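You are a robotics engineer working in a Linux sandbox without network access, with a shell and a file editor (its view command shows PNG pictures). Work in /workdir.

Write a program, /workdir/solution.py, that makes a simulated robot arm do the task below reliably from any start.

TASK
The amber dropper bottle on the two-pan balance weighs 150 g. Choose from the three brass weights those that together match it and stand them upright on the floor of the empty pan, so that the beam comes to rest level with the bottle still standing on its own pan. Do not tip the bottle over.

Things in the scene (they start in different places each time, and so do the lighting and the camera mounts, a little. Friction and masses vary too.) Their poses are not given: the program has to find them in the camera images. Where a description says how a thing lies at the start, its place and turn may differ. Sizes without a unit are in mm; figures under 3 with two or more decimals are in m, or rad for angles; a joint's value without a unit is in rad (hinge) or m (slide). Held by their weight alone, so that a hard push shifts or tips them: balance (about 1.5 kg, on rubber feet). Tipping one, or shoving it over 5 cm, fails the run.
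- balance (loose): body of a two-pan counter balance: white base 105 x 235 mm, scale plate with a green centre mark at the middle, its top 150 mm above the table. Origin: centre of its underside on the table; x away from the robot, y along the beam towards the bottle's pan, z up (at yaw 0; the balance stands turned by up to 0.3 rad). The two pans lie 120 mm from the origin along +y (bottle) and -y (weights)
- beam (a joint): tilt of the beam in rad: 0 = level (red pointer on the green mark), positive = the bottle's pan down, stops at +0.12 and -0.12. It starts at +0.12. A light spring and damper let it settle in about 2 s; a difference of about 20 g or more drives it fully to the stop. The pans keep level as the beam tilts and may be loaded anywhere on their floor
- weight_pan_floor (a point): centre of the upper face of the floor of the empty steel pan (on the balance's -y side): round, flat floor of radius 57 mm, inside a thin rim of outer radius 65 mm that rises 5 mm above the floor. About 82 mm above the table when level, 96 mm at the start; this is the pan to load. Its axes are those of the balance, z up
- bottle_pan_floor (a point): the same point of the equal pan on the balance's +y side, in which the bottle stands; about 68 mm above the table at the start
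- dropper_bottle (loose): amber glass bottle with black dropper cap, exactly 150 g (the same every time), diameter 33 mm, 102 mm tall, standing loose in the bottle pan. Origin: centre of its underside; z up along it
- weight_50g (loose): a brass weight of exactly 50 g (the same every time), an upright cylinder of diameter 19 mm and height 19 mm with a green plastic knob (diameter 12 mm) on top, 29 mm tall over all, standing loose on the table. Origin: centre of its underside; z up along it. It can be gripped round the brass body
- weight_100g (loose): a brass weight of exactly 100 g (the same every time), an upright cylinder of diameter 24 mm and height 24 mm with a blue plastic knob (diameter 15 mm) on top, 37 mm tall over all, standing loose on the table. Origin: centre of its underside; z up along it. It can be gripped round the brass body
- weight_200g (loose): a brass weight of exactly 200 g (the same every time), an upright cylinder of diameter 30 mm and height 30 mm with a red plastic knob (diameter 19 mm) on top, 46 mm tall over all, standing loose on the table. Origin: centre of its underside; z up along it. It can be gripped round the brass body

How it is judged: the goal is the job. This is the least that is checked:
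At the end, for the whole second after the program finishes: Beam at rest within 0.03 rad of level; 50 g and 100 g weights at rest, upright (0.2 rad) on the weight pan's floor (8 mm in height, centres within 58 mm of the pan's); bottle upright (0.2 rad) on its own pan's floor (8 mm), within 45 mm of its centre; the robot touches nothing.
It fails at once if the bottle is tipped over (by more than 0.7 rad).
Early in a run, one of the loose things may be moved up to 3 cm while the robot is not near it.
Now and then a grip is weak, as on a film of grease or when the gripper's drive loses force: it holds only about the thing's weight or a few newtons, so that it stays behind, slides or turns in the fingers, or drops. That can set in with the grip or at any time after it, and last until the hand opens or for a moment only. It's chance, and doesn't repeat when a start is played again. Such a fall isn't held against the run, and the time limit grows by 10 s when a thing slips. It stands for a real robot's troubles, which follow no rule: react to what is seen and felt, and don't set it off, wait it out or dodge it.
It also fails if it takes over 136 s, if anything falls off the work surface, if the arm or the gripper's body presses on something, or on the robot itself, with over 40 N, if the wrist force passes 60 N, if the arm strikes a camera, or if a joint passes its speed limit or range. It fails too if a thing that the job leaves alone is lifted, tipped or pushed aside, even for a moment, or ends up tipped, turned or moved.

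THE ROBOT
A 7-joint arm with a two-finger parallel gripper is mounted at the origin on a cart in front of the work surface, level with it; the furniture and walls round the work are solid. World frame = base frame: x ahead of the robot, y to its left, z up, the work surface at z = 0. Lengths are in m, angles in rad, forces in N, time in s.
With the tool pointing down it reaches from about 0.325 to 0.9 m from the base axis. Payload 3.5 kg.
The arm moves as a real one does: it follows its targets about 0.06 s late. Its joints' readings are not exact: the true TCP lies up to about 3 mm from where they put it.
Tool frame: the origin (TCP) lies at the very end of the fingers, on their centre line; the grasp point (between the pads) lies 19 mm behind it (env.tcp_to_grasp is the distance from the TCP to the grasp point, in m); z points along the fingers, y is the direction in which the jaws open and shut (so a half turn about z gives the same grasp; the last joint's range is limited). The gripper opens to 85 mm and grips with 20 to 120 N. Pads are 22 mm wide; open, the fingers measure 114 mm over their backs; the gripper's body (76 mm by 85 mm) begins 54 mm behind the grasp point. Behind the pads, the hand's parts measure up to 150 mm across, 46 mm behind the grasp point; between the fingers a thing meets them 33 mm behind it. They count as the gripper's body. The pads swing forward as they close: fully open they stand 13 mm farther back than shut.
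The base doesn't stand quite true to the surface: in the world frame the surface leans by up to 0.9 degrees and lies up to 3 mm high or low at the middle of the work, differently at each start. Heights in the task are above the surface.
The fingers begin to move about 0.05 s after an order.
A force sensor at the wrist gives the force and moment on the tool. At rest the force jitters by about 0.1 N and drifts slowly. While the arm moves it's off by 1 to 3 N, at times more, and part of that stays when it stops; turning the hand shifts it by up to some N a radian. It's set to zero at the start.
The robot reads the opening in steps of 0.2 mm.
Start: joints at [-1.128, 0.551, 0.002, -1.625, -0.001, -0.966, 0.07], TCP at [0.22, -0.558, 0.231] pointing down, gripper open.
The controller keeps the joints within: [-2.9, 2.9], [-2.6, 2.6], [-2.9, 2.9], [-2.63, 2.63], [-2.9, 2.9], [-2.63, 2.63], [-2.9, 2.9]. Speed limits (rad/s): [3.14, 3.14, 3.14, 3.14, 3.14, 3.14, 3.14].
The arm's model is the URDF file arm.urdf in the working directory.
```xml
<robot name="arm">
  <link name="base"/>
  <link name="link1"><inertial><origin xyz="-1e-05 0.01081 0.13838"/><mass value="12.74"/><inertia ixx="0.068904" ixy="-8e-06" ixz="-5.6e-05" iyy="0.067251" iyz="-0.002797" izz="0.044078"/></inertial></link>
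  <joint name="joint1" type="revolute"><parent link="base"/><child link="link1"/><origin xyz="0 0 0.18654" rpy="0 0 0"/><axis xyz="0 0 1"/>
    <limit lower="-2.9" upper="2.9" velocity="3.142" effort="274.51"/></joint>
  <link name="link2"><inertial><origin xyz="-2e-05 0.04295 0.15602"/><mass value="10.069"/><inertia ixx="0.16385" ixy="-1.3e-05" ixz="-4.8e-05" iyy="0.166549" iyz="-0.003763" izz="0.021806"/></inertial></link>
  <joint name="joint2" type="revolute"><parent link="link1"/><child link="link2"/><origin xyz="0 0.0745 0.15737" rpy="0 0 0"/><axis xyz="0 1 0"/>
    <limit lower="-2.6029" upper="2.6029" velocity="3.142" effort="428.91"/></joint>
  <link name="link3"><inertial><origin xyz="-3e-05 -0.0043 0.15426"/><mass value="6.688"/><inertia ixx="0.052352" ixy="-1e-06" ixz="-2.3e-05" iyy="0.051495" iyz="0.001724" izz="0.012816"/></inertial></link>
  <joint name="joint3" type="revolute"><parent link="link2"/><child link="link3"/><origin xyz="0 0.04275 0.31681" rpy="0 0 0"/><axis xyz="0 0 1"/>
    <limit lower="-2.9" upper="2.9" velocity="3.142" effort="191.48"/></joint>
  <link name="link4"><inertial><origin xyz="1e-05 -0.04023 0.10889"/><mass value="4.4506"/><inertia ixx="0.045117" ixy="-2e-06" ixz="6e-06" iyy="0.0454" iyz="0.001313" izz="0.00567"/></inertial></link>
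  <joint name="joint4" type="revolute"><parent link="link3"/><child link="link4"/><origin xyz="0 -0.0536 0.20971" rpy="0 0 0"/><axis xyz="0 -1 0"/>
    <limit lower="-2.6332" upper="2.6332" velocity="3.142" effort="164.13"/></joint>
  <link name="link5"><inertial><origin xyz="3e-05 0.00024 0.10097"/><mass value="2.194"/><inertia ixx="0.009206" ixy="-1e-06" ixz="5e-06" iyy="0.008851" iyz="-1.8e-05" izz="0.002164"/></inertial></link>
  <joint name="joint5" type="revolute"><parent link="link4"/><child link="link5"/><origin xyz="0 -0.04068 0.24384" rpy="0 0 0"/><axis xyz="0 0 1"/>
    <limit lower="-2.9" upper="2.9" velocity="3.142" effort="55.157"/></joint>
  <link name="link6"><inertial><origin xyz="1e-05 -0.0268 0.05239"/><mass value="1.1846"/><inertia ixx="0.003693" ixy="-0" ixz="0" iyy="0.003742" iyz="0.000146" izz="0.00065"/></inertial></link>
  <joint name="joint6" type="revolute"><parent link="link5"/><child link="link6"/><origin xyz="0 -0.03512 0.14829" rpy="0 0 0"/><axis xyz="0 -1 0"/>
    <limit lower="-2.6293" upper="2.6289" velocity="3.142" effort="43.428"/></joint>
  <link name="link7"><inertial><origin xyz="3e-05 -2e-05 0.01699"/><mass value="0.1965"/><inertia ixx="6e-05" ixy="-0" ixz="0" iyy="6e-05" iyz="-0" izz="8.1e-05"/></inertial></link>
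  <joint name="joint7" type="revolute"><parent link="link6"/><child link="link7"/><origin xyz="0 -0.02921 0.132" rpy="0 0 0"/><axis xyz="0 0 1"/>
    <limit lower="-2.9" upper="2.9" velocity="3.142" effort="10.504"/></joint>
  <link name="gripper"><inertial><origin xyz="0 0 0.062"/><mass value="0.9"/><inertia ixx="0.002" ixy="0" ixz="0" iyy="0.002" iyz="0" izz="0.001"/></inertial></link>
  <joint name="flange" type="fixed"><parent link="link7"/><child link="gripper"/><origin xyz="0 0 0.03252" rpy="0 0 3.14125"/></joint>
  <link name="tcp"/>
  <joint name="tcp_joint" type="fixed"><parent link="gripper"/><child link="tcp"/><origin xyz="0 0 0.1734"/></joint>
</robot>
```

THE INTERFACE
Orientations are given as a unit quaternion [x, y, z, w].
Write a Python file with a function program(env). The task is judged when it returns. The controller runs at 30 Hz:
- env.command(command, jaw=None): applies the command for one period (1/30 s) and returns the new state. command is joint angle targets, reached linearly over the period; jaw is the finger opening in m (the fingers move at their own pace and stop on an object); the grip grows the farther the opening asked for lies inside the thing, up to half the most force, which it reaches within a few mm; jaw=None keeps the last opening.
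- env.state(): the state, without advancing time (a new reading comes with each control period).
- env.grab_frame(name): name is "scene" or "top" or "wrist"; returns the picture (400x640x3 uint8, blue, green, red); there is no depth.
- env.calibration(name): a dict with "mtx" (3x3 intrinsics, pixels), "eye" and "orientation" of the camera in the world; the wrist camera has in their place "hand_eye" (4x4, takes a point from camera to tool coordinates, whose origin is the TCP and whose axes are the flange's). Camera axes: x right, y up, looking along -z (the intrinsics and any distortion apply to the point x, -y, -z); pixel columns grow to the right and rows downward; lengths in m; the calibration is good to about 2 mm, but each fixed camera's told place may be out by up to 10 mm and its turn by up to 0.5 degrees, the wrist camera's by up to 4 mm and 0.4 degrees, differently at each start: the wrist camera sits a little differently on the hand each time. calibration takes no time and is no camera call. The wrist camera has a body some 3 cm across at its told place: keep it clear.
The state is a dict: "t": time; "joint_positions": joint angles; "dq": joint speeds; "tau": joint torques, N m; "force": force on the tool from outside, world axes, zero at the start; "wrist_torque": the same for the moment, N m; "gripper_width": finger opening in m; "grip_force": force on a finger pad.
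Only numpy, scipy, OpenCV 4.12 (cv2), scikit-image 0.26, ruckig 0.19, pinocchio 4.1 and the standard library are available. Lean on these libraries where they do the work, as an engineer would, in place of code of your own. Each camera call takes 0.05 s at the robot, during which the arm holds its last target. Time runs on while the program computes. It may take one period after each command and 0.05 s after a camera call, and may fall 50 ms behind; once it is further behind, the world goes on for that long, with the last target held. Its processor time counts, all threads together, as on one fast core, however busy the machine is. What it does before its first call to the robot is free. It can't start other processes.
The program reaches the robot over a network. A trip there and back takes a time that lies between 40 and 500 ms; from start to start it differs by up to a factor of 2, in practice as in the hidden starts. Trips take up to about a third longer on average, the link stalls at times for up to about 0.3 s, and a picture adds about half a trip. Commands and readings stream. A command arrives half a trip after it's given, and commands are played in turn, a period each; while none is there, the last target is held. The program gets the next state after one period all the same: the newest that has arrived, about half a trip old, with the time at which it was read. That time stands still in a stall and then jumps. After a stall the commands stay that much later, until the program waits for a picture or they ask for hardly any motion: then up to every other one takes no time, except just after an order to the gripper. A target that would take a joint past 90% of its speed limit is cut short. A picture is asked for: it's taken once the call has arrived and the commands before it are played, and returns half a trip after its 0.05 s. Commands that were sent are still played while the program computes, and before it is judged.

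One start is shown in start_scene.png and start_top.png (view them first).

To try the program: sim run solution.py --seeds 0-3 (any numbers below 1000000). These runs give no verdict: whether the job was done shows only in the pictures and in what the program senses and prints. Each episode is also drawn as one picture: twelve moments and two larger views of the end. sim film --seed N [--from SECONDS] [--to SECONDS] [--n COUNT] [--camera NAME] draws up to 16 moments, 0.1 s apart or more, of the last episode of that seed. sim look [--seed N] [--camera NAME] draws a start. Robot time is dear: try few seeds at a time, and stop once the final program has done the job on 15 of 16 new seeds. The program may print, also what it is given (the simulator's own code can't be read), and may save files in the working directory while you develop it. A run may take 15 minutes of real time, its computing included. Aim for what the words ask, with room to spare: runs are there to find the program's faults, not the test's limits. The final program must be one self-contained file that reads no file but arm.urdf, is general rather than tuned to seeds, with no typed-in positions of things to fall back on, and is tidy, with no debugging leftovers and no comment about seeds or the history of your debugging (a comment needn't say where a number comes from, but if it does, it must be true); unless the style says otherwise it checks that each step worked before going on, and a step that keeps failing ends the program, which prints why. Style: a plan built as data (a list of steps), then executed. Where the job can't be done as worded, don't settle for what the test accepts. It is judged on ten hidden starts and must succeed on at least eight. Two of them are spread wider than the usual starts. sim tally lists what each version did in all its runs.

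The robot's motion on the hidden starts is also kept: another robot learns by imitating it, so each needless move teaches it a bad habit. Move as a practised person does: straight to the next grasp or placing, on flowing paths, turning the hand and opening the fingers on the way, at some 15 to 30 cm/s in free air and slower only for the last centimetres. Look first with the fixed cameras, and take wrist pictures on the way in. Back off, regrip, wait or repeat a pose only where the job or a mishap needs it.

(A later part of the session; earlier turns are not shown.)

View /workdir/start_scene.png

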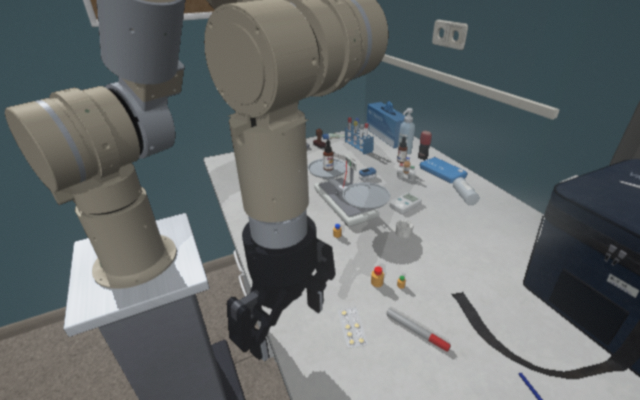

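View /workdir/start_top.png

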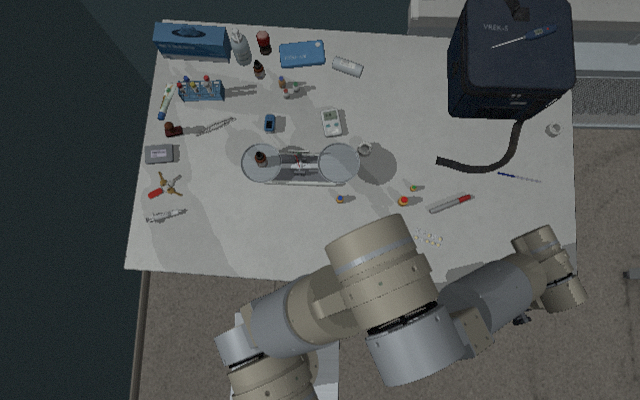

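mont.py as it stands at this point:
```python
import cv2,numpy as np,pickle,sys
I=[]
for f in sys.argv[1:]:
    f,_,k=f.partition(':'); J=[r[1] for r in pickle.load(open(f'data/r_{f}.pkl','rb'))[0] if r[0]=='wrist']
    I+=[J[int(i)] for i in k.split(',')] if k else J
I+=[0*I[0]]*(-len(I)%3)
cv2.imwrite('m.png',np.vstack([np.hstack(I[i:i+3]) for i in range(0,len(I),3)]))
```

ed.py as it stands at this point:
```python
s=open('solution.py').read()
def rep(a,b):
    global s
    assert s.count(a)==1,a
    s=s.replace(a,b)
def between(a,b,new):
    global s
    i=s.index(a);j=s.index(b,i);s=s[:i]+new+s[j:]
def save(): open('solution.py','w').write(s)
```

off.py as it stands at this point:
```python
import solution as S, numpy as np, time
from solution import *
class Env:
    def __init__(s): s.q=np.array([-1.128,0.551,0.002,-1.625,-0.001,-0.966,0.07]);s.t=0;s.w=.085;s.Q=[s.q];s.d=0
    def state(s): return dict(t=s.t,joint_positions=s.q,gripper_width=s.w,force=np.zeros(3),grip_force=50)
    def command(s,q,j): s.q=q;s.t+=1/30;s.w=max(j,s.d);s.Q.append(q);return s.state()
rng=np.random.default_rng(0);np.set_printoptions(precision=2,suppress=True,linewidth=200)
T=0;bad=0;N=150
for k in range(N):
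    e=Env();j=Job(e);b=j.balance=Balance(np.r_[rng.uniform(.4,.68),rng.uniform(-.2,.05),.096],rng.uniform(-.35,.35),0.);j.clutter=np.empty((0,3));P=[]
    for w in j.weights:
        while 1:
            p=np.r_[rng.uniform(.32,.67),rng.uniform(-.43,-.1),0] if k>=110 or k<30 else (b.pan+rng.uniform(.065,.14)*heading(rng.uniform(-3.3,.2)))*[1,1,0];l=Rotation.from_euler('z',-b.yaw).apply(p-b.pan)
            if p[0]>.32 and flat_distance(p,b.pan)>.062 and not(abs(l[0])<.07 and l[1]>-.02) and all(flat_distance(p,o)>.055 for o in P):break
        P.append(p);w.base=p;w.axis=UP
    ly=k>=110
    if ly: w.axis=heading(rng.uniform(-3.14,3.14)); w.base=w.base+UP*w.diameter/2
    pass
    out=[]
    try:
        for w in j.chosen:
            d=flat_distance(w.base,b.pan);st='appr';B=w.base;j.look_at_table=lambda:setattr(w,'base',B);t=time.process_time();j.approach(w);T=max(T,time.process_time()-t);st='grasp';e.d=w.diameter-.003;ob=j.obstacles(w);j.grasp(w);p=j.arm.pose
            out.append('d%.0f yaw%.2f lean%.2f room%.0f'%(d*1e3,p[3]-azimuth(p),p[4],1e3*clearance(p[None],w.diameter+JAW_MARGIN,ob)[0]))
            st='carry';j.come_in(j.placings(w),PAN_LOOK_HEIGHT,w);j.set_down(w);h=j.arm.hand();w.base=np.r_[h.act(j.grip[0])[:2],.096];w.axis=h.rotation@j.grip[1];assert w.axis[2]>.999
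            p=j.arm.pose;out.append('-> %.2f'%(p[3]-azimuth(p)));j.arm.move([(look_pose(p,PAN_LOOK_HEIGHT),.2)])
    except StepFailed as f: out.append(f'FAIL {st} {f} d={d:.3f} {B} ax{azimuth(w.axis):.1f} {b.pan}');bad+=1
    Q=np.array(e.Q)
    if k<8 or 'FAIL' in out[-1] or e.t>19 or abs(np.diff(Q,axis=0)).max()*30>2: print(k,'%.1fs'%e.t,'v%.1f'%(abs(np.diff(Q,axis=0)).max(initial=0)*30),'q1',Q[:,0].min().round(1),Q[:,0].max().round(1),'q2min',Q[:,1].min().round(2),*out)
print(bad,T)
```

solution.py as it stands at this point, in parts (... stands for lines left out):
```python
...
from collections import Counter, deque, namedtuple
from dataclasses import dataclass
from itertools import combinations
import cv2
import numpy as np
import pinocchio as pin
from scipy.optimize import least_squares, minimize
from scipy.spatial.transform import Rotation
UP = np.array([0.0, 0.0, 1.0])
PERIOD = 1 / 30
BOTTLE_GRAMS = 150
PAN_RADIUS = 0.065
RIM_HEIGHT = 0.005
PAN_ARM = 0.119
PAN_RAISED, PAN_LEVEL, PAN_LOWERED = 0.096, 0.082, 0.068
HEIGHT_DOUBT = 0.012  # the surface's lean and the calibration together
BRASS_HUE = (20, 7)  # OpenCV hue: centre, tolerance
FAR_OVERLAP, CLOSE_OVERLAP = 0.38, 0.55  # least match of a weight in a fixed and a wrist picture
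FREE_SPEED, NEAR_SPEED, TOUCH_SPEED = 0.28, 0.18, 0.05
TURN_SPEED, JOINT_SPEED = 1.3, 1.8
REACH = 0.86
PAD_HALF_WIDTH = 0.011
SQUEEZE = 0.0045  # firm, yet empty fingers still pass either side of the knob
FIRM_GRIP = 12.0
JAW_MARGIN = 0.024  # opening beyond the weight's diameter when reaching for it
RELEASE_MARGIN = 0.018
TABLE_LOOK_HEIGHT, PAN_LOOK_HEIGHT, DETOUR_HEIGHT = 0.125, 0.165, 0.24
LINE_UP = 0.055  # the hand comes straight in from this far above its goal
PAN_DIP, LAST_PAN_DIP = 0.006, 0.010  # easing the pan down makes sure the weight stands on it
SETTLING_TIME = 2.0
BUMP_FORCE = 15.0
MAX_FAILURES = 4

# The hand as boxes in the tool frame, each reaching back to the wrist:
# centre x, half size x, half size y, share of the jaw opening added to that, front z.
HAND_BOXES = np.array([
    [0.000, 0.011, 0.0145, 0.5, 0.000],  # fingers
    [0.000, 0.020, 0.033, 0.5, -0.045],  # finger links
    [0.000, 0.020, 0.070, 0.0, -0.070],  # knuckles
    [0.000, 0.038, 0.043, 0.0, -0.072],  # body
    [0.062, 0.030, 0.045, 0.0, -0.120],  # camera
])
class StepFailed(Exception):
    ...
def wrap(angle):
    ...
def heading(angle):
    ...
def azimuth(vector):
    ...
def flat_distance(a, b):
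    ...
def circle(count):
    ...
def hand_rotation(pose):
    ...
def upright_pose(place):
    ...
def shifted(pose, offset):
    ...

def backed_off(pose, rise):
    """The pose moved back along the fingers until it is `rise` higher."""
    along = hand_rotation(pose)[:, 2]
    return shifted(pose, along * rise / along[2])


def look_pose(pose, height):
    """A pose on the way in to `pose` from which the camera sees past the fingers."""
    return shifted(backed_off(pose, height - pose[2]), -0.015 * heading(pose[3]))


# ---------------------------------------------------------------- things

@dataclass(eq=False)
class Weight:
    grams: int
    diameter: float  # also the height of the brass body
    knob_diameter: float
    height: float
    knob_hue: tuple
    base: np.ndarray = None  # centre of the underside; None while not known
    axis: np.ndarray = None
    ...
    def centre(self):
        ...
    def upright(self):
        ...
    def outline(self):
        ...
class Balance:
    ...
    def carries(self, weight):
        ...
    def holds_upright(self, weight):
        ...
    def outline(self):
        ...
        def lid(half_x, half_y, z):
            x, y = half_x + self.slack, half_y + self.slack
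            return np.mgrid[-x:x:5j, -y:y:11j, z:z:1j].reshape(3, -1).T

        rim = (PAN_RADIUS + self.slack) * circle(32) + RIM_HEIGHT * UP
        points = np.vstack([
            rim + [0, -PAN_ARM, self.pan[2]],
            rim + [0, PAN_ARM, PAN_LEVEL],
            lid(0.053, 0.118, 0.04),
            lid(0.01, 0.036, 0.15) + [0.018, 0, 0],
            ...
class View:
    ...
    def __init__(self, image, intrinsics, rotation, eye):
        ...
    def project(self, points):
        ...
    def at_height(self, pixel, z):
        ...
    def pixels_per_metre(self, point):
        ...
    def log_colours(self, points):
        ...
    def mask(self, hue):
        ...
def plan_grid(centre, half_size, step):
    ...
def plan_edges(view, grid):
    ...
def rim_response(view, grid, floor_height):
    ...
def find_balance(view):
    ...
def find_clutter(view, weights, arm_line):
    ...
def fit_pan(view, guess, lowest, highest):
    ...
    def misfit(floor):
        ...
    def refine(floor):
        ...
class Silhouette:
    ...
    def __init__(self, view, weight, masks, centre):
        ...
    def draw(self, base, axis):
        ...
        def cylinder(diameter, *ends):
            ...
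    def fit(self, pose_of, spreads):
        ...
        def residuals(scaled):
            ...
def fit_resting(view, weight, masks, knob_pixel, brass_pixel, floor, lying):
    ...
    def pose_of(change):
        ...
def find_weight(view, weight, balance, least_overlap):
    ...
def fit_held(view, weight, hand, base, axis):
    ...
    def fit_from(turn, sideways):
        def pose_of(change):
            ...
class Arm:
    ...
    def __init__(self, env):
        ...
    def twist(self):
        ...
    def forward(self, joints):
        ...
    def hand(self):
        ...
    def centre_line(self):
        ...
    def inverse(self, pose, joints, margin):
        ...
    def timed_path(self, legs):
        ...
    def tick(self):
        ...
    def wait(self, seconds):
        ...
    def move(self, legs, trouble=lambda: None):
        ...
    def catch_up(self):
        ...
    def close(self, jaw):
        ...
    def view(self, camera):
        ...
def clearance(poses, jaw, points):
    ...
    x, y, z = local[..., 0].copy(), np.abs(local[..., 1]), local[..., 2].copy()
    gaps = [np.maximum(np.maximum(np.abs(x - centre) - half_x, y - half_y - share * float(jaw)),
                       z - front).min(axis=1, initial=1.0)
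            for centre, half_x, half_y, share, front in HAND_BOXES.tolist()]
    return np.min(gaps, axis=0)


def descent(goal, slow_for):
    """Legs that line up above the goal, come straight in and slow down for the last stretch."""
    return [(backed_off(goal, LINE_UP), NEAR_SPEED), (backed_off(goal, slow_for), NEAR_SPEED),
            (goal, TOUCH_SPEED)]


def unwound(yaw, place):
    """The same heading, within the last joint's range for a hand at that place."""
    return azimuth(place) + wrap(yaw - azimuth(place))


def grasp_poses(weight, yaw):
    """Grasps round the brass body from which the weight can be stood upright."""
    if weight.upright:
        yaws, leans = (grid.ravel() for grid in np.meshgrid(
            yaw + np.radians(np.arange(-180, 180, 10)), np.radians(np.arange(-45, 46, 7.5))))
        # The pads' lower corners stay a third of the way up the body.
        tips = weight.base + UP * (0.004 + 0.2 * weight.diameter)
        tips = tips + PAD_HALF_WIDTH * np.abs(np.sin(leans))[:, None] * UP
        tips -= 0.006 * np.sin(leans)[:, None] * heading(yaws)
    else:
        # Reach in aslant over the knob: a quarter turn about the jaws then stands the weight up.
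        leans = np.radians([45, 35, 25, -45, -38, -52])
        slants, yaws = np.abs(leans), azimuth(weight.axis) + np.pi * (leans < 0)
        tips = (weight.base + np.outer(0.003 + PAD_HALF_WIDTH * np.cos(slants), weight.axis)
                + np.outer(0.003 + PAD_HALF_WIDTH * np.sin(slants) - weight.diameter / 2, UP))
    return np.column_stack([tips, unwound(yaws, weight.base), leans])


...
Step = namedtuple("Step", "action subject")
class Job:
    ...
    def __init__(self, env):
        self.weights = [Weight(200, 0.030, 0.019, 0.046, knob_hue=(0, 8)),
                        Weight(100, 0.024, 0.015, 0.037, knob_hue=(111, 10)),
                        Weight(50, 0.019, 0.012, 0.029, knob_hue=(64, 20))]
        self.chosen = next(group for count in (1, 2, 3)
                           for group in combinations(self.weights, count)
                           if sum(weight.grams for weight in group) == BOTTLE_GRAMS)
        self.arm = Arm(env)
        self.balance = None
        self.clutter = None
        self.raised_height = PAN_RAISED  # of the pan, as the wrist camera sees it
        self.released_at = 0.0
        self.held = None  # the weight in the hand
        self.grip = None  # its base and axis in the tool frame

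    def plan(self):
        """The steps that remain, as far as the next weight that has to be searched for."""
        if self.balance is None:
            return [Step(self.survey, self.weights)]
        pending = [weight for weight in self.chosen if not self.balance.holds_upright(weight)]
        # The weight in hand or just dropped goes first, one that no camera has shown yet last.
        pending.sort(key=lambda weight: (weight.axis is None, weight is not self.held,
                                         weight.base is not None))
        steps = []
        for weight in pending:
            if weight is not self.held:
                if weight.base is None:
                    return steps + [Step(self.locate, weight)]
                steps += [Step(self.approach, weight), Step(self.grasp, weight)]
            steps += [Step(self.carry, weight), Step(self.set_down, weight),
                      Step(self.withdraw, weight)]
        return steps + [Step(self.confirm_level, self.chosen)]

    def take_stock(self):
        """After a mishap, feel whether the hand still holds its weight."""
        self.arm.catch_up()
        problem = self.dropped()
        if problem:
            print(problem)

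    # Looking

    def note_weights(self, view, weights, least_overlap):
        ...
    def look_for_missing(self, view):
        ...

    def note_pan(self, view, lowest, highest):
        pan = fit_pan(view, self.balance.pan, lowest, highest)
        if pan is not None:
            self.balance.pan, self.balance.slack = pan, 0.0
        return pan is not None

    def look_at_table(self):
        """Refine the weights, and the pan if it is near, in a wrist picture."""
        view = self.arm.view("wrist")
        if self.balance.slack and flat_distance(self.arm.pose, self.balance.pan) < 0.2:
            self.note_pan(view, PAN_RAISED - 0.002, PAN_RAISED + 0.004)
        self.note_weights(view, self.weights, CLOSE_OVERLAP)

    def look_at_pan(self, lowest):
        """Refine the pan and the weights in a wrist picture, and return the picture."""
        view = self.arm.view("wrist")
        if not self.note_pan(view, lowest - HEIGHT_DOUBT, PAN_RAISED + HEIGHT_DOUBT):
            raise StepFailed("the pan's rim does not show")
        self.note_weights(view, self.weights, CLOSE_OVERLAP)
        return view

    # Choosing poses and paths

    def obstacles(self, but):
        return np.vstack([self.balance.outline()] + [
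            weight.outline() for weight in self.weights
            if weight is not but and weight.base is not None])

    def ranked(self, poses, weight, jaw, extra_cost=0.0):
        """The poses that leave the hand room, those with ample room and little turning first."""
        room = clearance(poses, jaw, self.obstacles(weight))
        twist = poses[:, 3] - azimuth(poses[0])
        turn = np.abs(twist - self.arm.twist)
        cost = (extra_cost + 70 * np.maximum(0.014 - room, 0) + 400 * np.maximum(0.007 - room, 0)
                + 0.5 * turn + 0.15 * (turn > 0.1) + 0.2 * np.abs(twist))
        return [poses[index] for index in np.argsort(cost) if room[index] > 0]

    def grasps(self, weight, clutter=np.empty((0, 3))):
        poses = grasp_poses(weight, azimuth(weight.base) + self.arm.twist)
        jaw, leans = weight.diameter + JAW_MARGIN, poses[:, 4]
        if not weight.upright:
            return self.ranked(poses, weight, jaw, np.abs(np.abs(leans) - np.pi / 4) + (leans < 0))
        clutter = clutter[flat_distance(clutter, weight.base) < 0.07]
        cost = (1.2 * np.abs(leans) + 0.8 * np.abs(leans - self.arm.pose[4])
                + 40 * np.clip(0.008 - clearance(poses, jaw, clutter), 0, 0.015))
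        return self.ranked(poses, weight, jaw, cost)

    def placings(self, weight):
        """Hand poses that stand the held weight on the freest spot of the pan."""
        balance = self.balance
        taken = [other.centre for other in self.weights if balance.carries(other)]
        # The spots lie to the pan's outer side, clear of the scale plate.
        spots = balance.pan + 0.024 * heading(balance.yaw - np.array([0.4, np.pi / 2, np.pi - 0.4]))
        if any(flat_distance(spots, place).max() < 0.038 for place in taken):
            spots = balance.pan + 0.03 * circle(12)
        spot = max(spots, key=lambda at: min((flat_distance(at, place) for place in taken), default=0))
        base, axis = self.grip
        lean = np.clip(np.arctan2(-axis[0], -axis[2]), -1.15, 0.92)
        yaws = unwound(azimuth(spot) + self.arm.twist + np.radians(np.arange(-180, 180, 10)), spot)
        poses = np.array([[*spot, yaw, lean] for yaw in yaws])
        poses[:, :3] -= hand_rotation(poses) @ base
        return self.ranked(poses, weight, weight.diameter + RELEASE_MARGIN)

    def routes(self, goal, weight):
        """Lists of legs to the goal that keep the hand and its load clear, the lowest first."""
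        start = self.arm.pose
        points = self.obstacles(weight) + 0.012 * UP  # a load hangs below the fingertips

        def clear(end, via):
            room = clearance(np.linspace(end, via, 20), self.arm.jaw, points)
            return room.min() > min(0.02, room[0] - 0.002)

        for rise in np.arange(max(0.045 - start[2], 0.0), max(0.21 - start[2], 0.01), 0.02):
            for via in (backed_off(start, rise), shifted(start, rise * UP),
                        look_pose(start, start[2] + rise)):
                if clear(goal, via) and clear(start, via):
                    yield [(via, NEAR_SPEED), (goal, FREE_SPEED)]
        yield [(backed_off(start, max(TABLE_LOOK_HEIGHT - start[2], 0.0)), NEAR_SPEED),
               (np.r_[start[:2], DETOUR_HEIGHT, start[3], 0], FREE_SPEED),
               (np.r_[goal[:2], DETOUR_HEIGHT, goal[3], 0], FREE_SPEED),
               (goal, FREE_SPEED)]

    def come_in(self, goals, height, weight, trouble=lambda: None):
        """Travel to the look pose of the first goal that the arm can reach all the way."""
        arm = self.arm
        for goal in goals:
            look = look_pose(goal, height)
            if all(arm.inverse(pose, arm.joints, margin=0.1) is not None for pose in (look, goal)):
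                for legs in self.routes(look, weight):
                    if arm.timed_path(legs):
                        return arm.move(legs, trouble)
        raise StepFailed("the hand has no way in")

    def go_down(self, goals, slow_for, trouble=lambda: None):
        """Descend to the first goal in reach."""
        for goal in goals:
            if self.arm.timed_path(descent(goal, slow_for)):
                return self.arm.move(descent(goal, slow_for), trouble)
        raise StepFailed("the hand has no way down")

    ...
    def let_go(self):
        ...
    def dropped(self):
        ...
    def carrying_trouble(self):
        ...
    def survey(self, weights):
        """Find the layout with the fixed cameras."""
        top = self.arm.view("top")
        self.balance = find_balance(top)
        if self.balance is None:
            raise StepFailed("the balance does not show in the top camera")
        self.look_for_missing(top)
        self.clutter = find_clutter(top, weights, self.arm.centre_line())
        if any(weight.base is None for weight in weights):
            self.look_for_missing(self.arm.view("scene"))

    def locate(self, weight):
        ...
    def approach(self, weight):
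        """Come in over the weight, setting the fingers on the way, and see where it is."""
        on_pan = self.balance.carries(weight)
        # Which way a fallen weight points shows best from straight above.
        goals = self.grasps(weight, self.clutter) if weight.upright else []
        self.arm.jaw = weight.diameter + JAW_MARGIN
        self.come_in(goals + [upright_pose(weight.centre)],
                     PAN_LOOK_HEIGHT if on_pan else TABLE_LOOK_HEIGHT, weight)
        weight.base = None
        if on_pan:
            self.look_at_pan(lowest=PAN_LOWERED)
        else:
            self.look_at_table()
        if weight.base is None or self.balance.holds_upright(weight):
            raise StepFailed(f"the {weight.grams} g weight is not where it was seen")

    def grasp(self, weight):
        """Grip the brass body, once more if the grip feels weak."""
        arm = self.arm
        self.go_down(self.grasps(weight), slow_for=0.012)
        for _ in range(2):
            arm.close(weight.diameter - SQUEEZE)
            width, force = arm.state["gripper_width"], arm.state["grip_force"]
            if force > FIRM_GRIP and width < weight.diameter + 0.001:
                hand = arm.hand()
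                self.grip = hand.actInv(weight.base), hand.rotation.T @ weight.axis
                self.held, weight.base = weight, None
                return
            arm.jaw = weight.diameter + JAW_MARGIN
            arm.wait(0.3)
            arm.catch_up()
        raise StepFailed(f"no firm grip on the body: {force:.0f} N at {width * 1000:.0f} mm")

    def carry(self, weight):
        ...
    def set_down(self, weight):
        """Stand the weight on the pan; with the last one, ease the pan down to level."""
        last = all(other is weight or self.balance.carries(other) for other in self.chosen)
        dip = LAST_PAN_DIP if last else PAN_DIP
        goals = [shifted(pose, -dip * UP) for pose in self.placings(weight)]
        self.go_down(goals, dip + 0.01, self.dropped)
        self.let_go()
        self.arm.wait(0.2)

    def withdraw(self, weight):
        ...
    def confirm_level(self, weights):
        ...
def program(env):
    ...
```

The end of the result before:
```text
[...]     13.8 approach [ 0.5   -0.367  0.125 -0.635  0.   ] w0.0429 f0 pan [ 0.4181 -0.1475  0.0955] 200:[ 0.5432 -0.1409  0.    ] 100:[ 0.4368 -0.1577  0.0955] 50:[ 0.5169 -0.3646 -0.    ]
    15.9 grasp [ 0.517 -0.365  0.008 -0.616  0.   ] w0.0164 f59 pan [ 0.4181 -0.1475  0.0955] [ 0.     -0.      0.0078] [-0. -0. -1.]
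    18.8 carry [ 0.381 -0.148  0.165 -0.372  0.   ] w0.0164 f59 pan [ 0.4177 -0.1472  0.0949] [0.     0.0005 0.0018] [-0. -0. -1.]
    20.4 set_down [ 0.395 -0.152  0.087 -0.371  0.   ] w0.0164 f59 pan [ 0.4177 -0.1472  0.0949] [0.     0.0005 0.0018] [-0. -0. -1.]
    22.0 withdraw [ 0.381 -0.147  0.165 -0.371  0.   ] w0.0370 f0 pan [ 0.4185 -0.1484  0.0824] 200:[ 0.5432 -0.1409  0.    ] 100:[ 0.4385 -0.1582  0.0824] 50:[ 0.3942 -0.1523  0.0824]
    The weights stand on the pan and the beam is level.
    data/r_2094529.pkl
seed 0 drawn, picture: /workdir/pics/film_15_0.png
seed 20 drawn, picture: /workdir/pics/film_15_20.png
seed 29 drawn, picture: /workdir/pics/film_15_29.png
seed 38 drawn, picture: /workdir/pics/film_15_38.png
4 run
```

```bash
cd /workdir; python3 mont.py 2121319:3,4 1789510:1,3 2094529:1,4; python3 -c "
import cv2,pickle,numpy as np
r=pickle.load(open('data/r_2121319.pkl','rb'))[0]
w=[x[1] for x in r if x[0]=='wrist'];s=[x[1] for x in r if x[0]=='scene']
m=cv2.imread('m.png')
cv2.imwrite('m.png',np.vstack([m,np.hstack([cv2.resize(w[3][100:300,240:480],None,fx=4,fy=4,interpolation=2),cv2.resize(s[0][140:340,200:440],None,fx=4,fy=4,interpolation=2)])]))"
```

View /workdir/m.png

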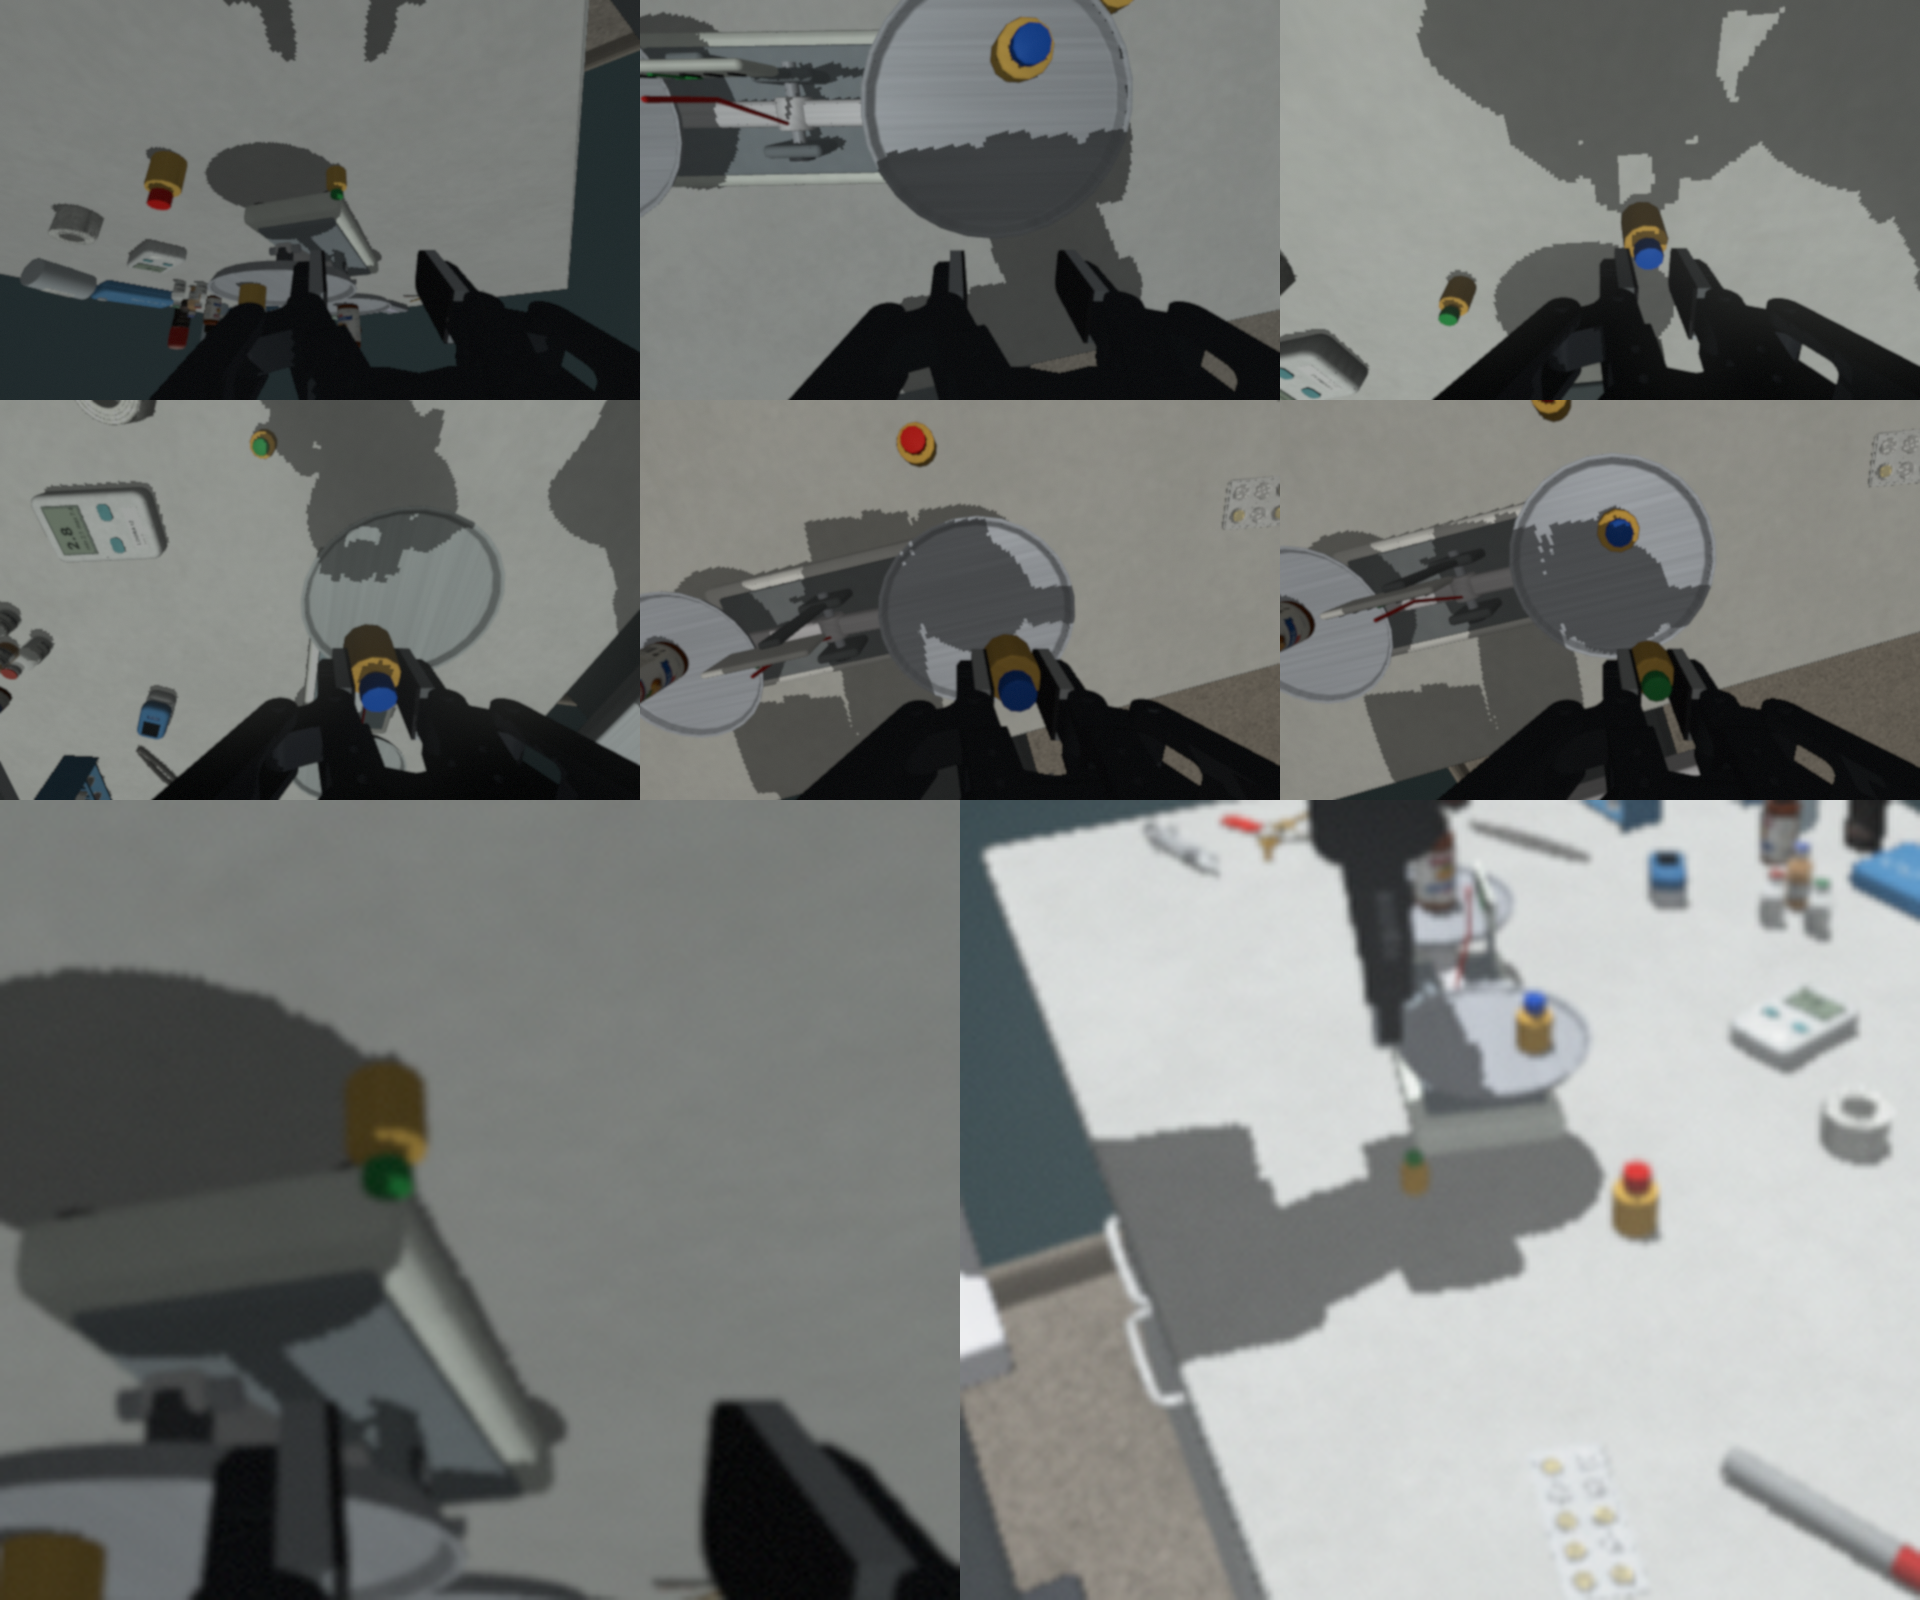

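```bash
cd /workdir; python3 - <<'E'
from ed import *
between("def look_pose(","# ------",'''def look_pose(pose, height):
    """A pose on the way in to `pose` from which the camera sees past the fingers.

    The lean is limited, since a slanting view turns errors in height into errors in place.
    """
    most = 0.27 if pose[2] < PAN_LOWERED else 0.55
    pose = np.r_[pose[:4], np.clip(pose[4], -0.66, most)]
    return shifted(backed_off(pose, height - pose[2]), -0.015 * heading(pose[3]))


''')
rep("shifted(start, rise * UP),\n                        look_pose(start, start[2] + rise)):","shifted(start, rise * UP),\n                        look_pose(start, start[2] + rise)):")
rep("            lid(0.053, 0.118, 0.04),\n","            lid(0.053, 0.118, 0.02),\n            lid(0.047, 0.112, 0.04),\n")
rep("""        # The pads' lower corners stay a third of the way up the body.
        tips = weight.base + UP * (0.004 + 0.2 * weight.diameter)""","""        # The pads' lower corners reach just below the middle of the body.
        tips = weight.base + UP * (0.003 + 0.29 * weight.diameter)""")
between("def descent(","def unwound(","")
rep("LINE_UP = 0.055  # the hand comes straight in from this far above its goal\n","")
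between("        points = self.obstacles(weight) + 0.012","        for rise in np.arange(max(0.045","""        points = self.obstacles(weight) + 0.012 * UP  # a load hangs below the fingertips
""")
rep("if clear(goal, via) and clear(start, via):","if all(stays_clear(end, via, self.arm.jaw, points, 0.02) for end in (goal, start)):")
rep("def unwound(",'''def stays_clear(start, end, jaw, points, wanted):
    """Whether the hand keeps the wanted room on a straight leg, or else what it starts with."""
    room = clearance(np.linspace(start, end, 20), jaw, points)
    return room.min() > min(wanted, room[0] - 0.002)


def unwound(''')
between("    def go_down(","    # Holding",'''    def go_down(self, goals, slow_for, weight, trouble=lambda: None):
        """Line up over the first goal in reach, come straight in and slow down at the end."""
        arm, points = self.arm, self.obstacles(weight)
        for goal in goals:
            lowest = np.clip(arm.pose[2] - goal[2], 0.035, 0.055)
            for line_up in (backed_off(goal, rise) for rise in (lowest, 0.08, 0.11)):
                legs = [(line_up, NEAR_SPEED), (backed_off(goal, slow_for), NEAR_SPEED),
                        (goal, TOUCH_SPEED)]
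                if stays_clear(arm.pose, line_up, arm.jaw, points, 0.008) and arm.timed_path(legs):
                    return arm.move(legs, trouble)
        raise StepFailed("the hand has no way down")

''')
rep("        self.go_down(self.grasps(weight), slow_for=0.012)","        arm.jaw = weight.diameter + JAW_MARGIN\n        self.go_down(self.grasps(weight), 0.012, weight)")
rep("self.go_down(goals, dip + 0.01, self.dropped)","self.go_down(goals, dip + 0.01, weight, self.dropped)")
rep("def ranked(self, poses, weight, jaw, extra_cost=0.0):","def ranked(self, poses, jaw, points, extra_cost=0.0):")
rep("room = clearance(poses, jaw, self.obstacles(weight))","room = clearance(poses, jaw, points)")
between("        if not weight.upright:\n            return self.ranked","    def placings(",'''        if weight.upright:
            clutter = clutter[flat_distance(clutter, weight.base) < 0.07]
            unleaned = np.array([[*weight.base, yaw, 0] for yaw in poses[:, 3]])
            cost = (1.2 * np.abs(leans) + 0.8 * np.abs(leans - self.arm.pose[4])
                    + 40 * np.clip(0.008 - clearance(unleaned, jaw, clutter), 0, 0.015))
        else:
            cost = np.abs(np.abs(leans) - np.pi / 4) + (leans < 0)
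        return self.ranked(poses, jaw, self.obstacles(weight), cost)

''')
rep("""        return self.ranked(poses, weight, weight.diameter + RELEASE_MARGIN)""","""        points = self.obstacles(weight)
        rim = np.isclose(points[:, 2], balance.pan[2] + RIM_HEIGHT)  # stays below the fingertips
        return self.ranked(poses, weight.diameter + RELEASE_MARGIN, points[~rim])""")
between("    def look_at_table(","    def look_at_pan(",'''    def correct_survey(self):
        """Shift what only the top camera has seen by its error on the weights seen since."""
        errors = [weight.base - base for weight, base in self.surveyed.items()
                  if weight.base is not None and weight.base is not base]
        if errors:
            # One weight may have been moved: trust the error nearest the others and zero.
            error = min(errors, key=lambda one: flat_distance(np.array(errors), one).sum()
                        + 0.3 * np.linalg.norm(one)) * [1, 1, 0]
            self.balance.pan = self.balance.pan + error
            for weight, base in self.surveyed.items():
                if weight.base is base:
                    weight.base = base + error
            self.surveyed = {}

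    def look_at_table(self):
        """Refine the weights, and the pan if it is near, in a wrist picture."""
        view = self.arm.view("wrist")
        self.note_weights(view, self.weights, CLOSE_OVERLAP)
        self.correct_survey()
        if self.balance.slack and flat_distance(self.arm.pose, self.balance.pan) < 0.18:
            self.note_pan(view, PAN_RAISED - 0.002, PAN_RAISED + 0.004)

''')
rep("        self.clutter = find_clutter(","        self.surveyed = {weight: weight.base for weight in weights if weight.base is not None}\n        self.clutter = find_clutter(")
rep("        self.clutter = None\n","        self.clutter = None\n        self.surveyed = {}  # where the top camera put the weights\n")
rep("            print(problem)\n","            print(problem)\n        if not self.held:\n            self.arm.wait(0.2)  # for the fingers to open\n")
rep("""        on_pan = self.balance.carries(weight)
        # Which""","""        on_pan = self.balance.carries(weight)
        # Which""")
rep("""                steps += [Step(self.approach, weight), Step(self.grasp, weight)]
""","""                at_hand = weight.upright and np.linalg.norm(self.arm.pose[:3] - weight.base) < 0.09
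                if steps or not at_hand:
                    steps.append(Step(self.approach, weight))
                steps.append(Step(self.grasp, weight))
""")
between("        arm = self.arm\n        arm.jaw = weight.diameter + JAW_MARGIN","        for _ in range(2):","""        arm, goals = self.arm, self.grasps(weight)
        base, weight.base = weight.base, None  # if the grasp fails, it has to be looked at again
        arm.jaw = weight.diameter + JAW_MARGIN
        self.go_down(goals, 0.012, weight)
""")
rep("""                self.grip = hand.actInv(weight.base), hand.rotation.T @ weight.axis
                self.held, weight.base = weight, None
""","""                self.held, self.grip = weight, (hand.actInv(base), hand.rotation.T @ weight.axis)
""")
save()
E
sed -i 's/j.arm.move(\[(look_pose(p,PAN_LOOK_HEIGHT),.2)\])/j.look_at_pan=lambda lowest:0;st="wd";j.withdraw(w)/' off.py
OMP_NUM_THREADS=1 python3 off.py | grep -E 'FAIL|^[0-9]+ [0-9.]+$' | sed 's/ q1.*FAIL//'; cat solution.py devtail.py > dev.py; sim run dev.py --seeds 0,7
```

```text
36 4.1s v0.9 carry the hand has no way in d=0.088 [ 0.72 -0.23  0.  ] ax0.0 [ 0.66 -0.16  0.1 ]
47 4.4s v1.3 carry the hand has no way in d=0.070 [ 0.69 -0.18  0.  ] ax0.0 [ 0.63 -0.15  0.1 ]
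49 5.0s v1.2 carry the hand has no way in d=0.079 [0.72 0.04 0.  ] ax0.0 [0.65 0.04 0.1 ]
57 11.9s v1.4 carry the hand has no way in d=0.065 [ 0.58 -0.02  0.  ] ax0.0 [0.53 0.02 0.1 ]
76 10.4s v1.1 carry the hand has no way in d=0.114 [ 0.35 -0.08  0.  ] ax0.0 [ 0.45 -0.03  0.1 ]
80 11.0s v1.7 carry the hand has no way in d=0.079 [ 0.72 -0.22  0.  ] ax0.0 [ 0.64 -0.2   0.1 ]
108 11.0s v1.3 carry the hand has no way in d=0.065 [ 0.69 -0.13  0.  ] ax0.0 [ 0.63 -0.12  0.1 ]
115 9.6s v0.7 grasp the hand has no way down d=0.327 [ 0.32 -0.17  0.01] ax-3.1 [0.6  0.01 0.1 ]
123 9.1s v0.8 grasp the hand has no way down d=0.187 [ 0.37 -0.11  0.01] ax2.3 [ 0.55 -0.17  0.1 ]
129 9.0s v1.5 grasp the hand has no way down d=0.133 [ 0.44 -0.12  0.01] ax-1.1 [ 0.56 -0.16  0.1 ]
134 9.3s v0.6 grasp the hand has no way down d=0.323 [ 0.34 -0.32  0.01] ax2.6 [ 0.63 -0.18  0.1 ]
135 11.7s v1.3 carry the hand has no way in d=0.076 [ 0.64 -0.18  0.01] ax-0.7 [ 0.57 -0.18  0.1 ]
140 9.1s v0.8 grasp the hand has no way down d=0.339 [ 0.66 -0.39  0.01] ax-0.8 [ 0.44 -0.13  0.1 ]
142 13.2s v1.4 carry the hand has no way in d=0.063 [ 0.59 -0.13  0.01] ax-0.7 [ 0.61 -0.07  0.1 ]
146 9.3s v0.7 grasp the hand has no way down d=0.127 [ 0.66 -0.15  0.01] ax2.0 [ 0.55 -0.08  0.1 ]
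15 0.11337559399999897
seed 0: ran (18.11 s, 0.39 s of it while the program computed)
  peaks (forces smoothed over 0.04 s; joint_speed as a share of its limit): {'wrist_N': 8.97, 'joint_speed': 0.49}
  printed:
    0.5 survey [ 0.221 -0.558  0.231 -1.195  0.   ] w0.0855 f0 pan [ 0.494 -0.146  0.096] 200:[ 0.5413 -0.2493  0.    ] 100:[ 0.4818 -0.2382 -0.    ] 50:[ 0.4231 -0.1619  0.    ]
    3.5 approach [ 0.48  -0.251  0.125 -1.682  0.27 ] w0.0481 f0 pan [ 0.4896 -0.1368  0.096 ] 200:[ 0.5369 -0.24    0.    ] 100:[ 0.4757 -0.2296  0.    ] 50:[ 0.4187 -0.1526  0.    ]
    5.6 grasp [ 0.476 -0.227  0.014 -1.65   0.393] w0.0213 f59 pan [ 0.4896 -0.1368  0.096 ] [ 0.0075 -0.      0.0122] [-0.3827  0.     -0.9239]
    8.0 carry [ 0.508 -0.158  0.165 -1.495  0.393] w0.0223 f33 pan [ 0.4863 -0.1407  0.0981] [0.0069 0.0018 0.0109] [-0.3827  0.     -0.9239]
    9.4 set_down [ 0.506 -0.154  0.105 -1.495  0.393] w0.0213 f59 pan [ 0.4863 -0.1407  0.0981] [0.0069 0.0018 0.0109] [-0.3827  0.     -0.9239]
    11.1 withdraw [ 0.507 -0.164  0.165 -1.495  0.393] w0.0420 f0 pan [ 0.4884 -0.1424  0.1011] 200:[ 0.5351 -0.244   0.    ] 100:[ 0.5059 -0.1586  0.1011] 50:[ 0.4187 -0.1526  0.    ]
    13.4 approach [ 0.411 -0.16   0.125 -2.405  0.27 ] w0.0429 f0 pan [ 0.4884 -0.1424  0.1011] 200:[ 0.5386 -0.2431  0.    ] 100:[ 0.5059 -0.1586  0.1011] 50:[ 0.4274 -0.1422 -0.    ]
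    16.3 grasp [ 0.43  -0.139  0.016 -2.354  0.785] w0.0158 f59 pan [ 0.4884 -0.1424  0.1011] [ 0.0145 -0.      0.0085] [-0.7071  0.     -0.7071]
    16.3 carry [ 0.43  -0.139  0.016 -2.354  0.785] w0.0158 f59 pan [ 0.4884 -0.1424  0.1011] [ 0.0145 -0.      0.0085] [-0.7071  0.     -0.7071]
    carry: the hand has no way in
    16.3 carry [ 0.43  -0.139  0.016 -2.354  0.785] w0.0158 f59 pan [ 0.4884 -0.1424  0.1011] [ 0.0145 -0.      0.0085] [-0.7071  0.     -0.7071]
    carry: the hand has no way in
    16.3 carry [ 0.43  -0.139  0.016 -2.354  0.785] w0.0158 f59 pan [ 0.4884 -0.1424  0.1011] [ 0.0145 -0.      0.0085] [-0.7071  0.     -0.7071]
    carry: the hand has no way in
    16.3 carry [ 0.43  -0.139  0.016 -2.354  0.785] w0.0158 f59 pan [ 0.4884 -0.1424  0.1011] [ 0.0145 -0.      0.0085] [-0.7071  0.     -0.7071]
    carry: the hand has no way in
    Giving up: carry keeps failing.
    data/r_2121319.pkl
seed 7: ran (28.66 s, 1.0 s of it while the program computed)
  peaks (forces smoothed over 0.04 s; joint_speed as a share of its limit): {'wrist_N': 6.37, 'joint_speed': 0.44}
  printed:
    1.1 survey [ 0.221 -0.558  0.231 -1.195  0.   ] w0.0855 f0 pan [ 0.604 -0.104  0.096] 200:[ 0.6178 -0.2347  0.    ] 100:[ 0.5287 -0.151  -0.    ] 50:[ 0.3421 -0.3682  0.    ]
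    3.8 approach [ 0.46  -0.182  0.125  0.419 -0.524] w0.0481 f0 pan [ 0.5993 -0.0992  0.0963] 200:[ 0.6133 -0.2311  0.    ] 100:[ 0.5231 -0.1471  0.    ] 50:[ 0.3421 -0.3682  0.    ]
    7.9 grasp [ 0.525 -0.146  0.014  0.52  -0.393] w0.0479 f0 pan [ 0.5993 -0.0992  0.0963]
    grasp: no firm grip on the body: 0 N at 20 mm
    10.5 grasp [ 0.549 -0.139  0.017  0.54  -0.654] w0.0211 f59 pan [ 0.5993 -0.0992  0.0963] [-0.013  0.     0.011] [ 0.6088  0.     -0.7934]
    12.8 carry [ 0.578 -0.141  0.165  0.609 -0.654] w0.0211 f59 pan [ 0.5977 -0.1033  0.0968] [-0.0159  0.0004  0.0158] [ 0.6088  0.     -0.7934]
    14.4 set_down [ 0.62  -0.114  0.113  0.663 -0.654] w0.0211 f59 pan [ 0.5977 -0.1033  0.0968] [-0.0159  0.0004  0.0158] [ 0.6088  0.     -0.7934]
    15.9 withdraw [ 0.577 -0.147  0.165  0.663 -0.654] w0.0420 f0 pan [ 0.5968 -0.1014  0.0961] 200:[ 0.6133 -0.2311  0.    ] 100:[ 0.6182 -0.1133  0.0961] 50:[ 0.3421 -0.3682  0.    ]
    18.4 approach [ 0.327 -0.37   0.125  0.091  0.   ] w0.0429 f0 pan [ 0.5968 -0.1014  0.0961] 200:[ 0.6133 -0.2311  0.    ] 100:[ 0.6182 -0.1133  0.0961] 50:[ 0.3441 -0.3688 -0.    ]
    20.4 grasp [ 0.344 -0.369  0.009  0.117  0.   ] w0.0156 f52 pan [ 0.5968 -0.1014  0.0961] [0.     0.     0.0085] [-0. -0. -1.]
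    23.0 carry [ 0.56  -0.113  0.165  0.403  0.   ] w0.0156 f51 pan [ 0.597  -0.1032  0.0964] [ 0.0002 -0.0007  0.0131] [-0. -0. -1.]
    24.4 set_down [ 0.574 -0.11   0.1    0.415  0.   ] w0.0156 f51 pan [ 0.597  -0.1032  0.0964] [ 0.0002 -0.0007  0.0131] [-0. -0. -1.]
    25.9 withdraw [ 0.56  -0.116  0.165  0.415  0.   ] w0.0370 f0 pan [ 0.5963 -0.1032  0.0816] 200:[ 0.6113 -0.2337 -0.    ] 100:[ 0.6167 -0.1163  0.0816] 50:[ 0.5737 -0.1086  0.0816]
    The weights stand on the pan and the beam is level.
    data/r_1966204.pkl
seed 0 drawn, picture: /workdir/pics/film_17_0.png
seed 7 drawn, picture: /workdir/pics/film_17_7.png
2 run
```

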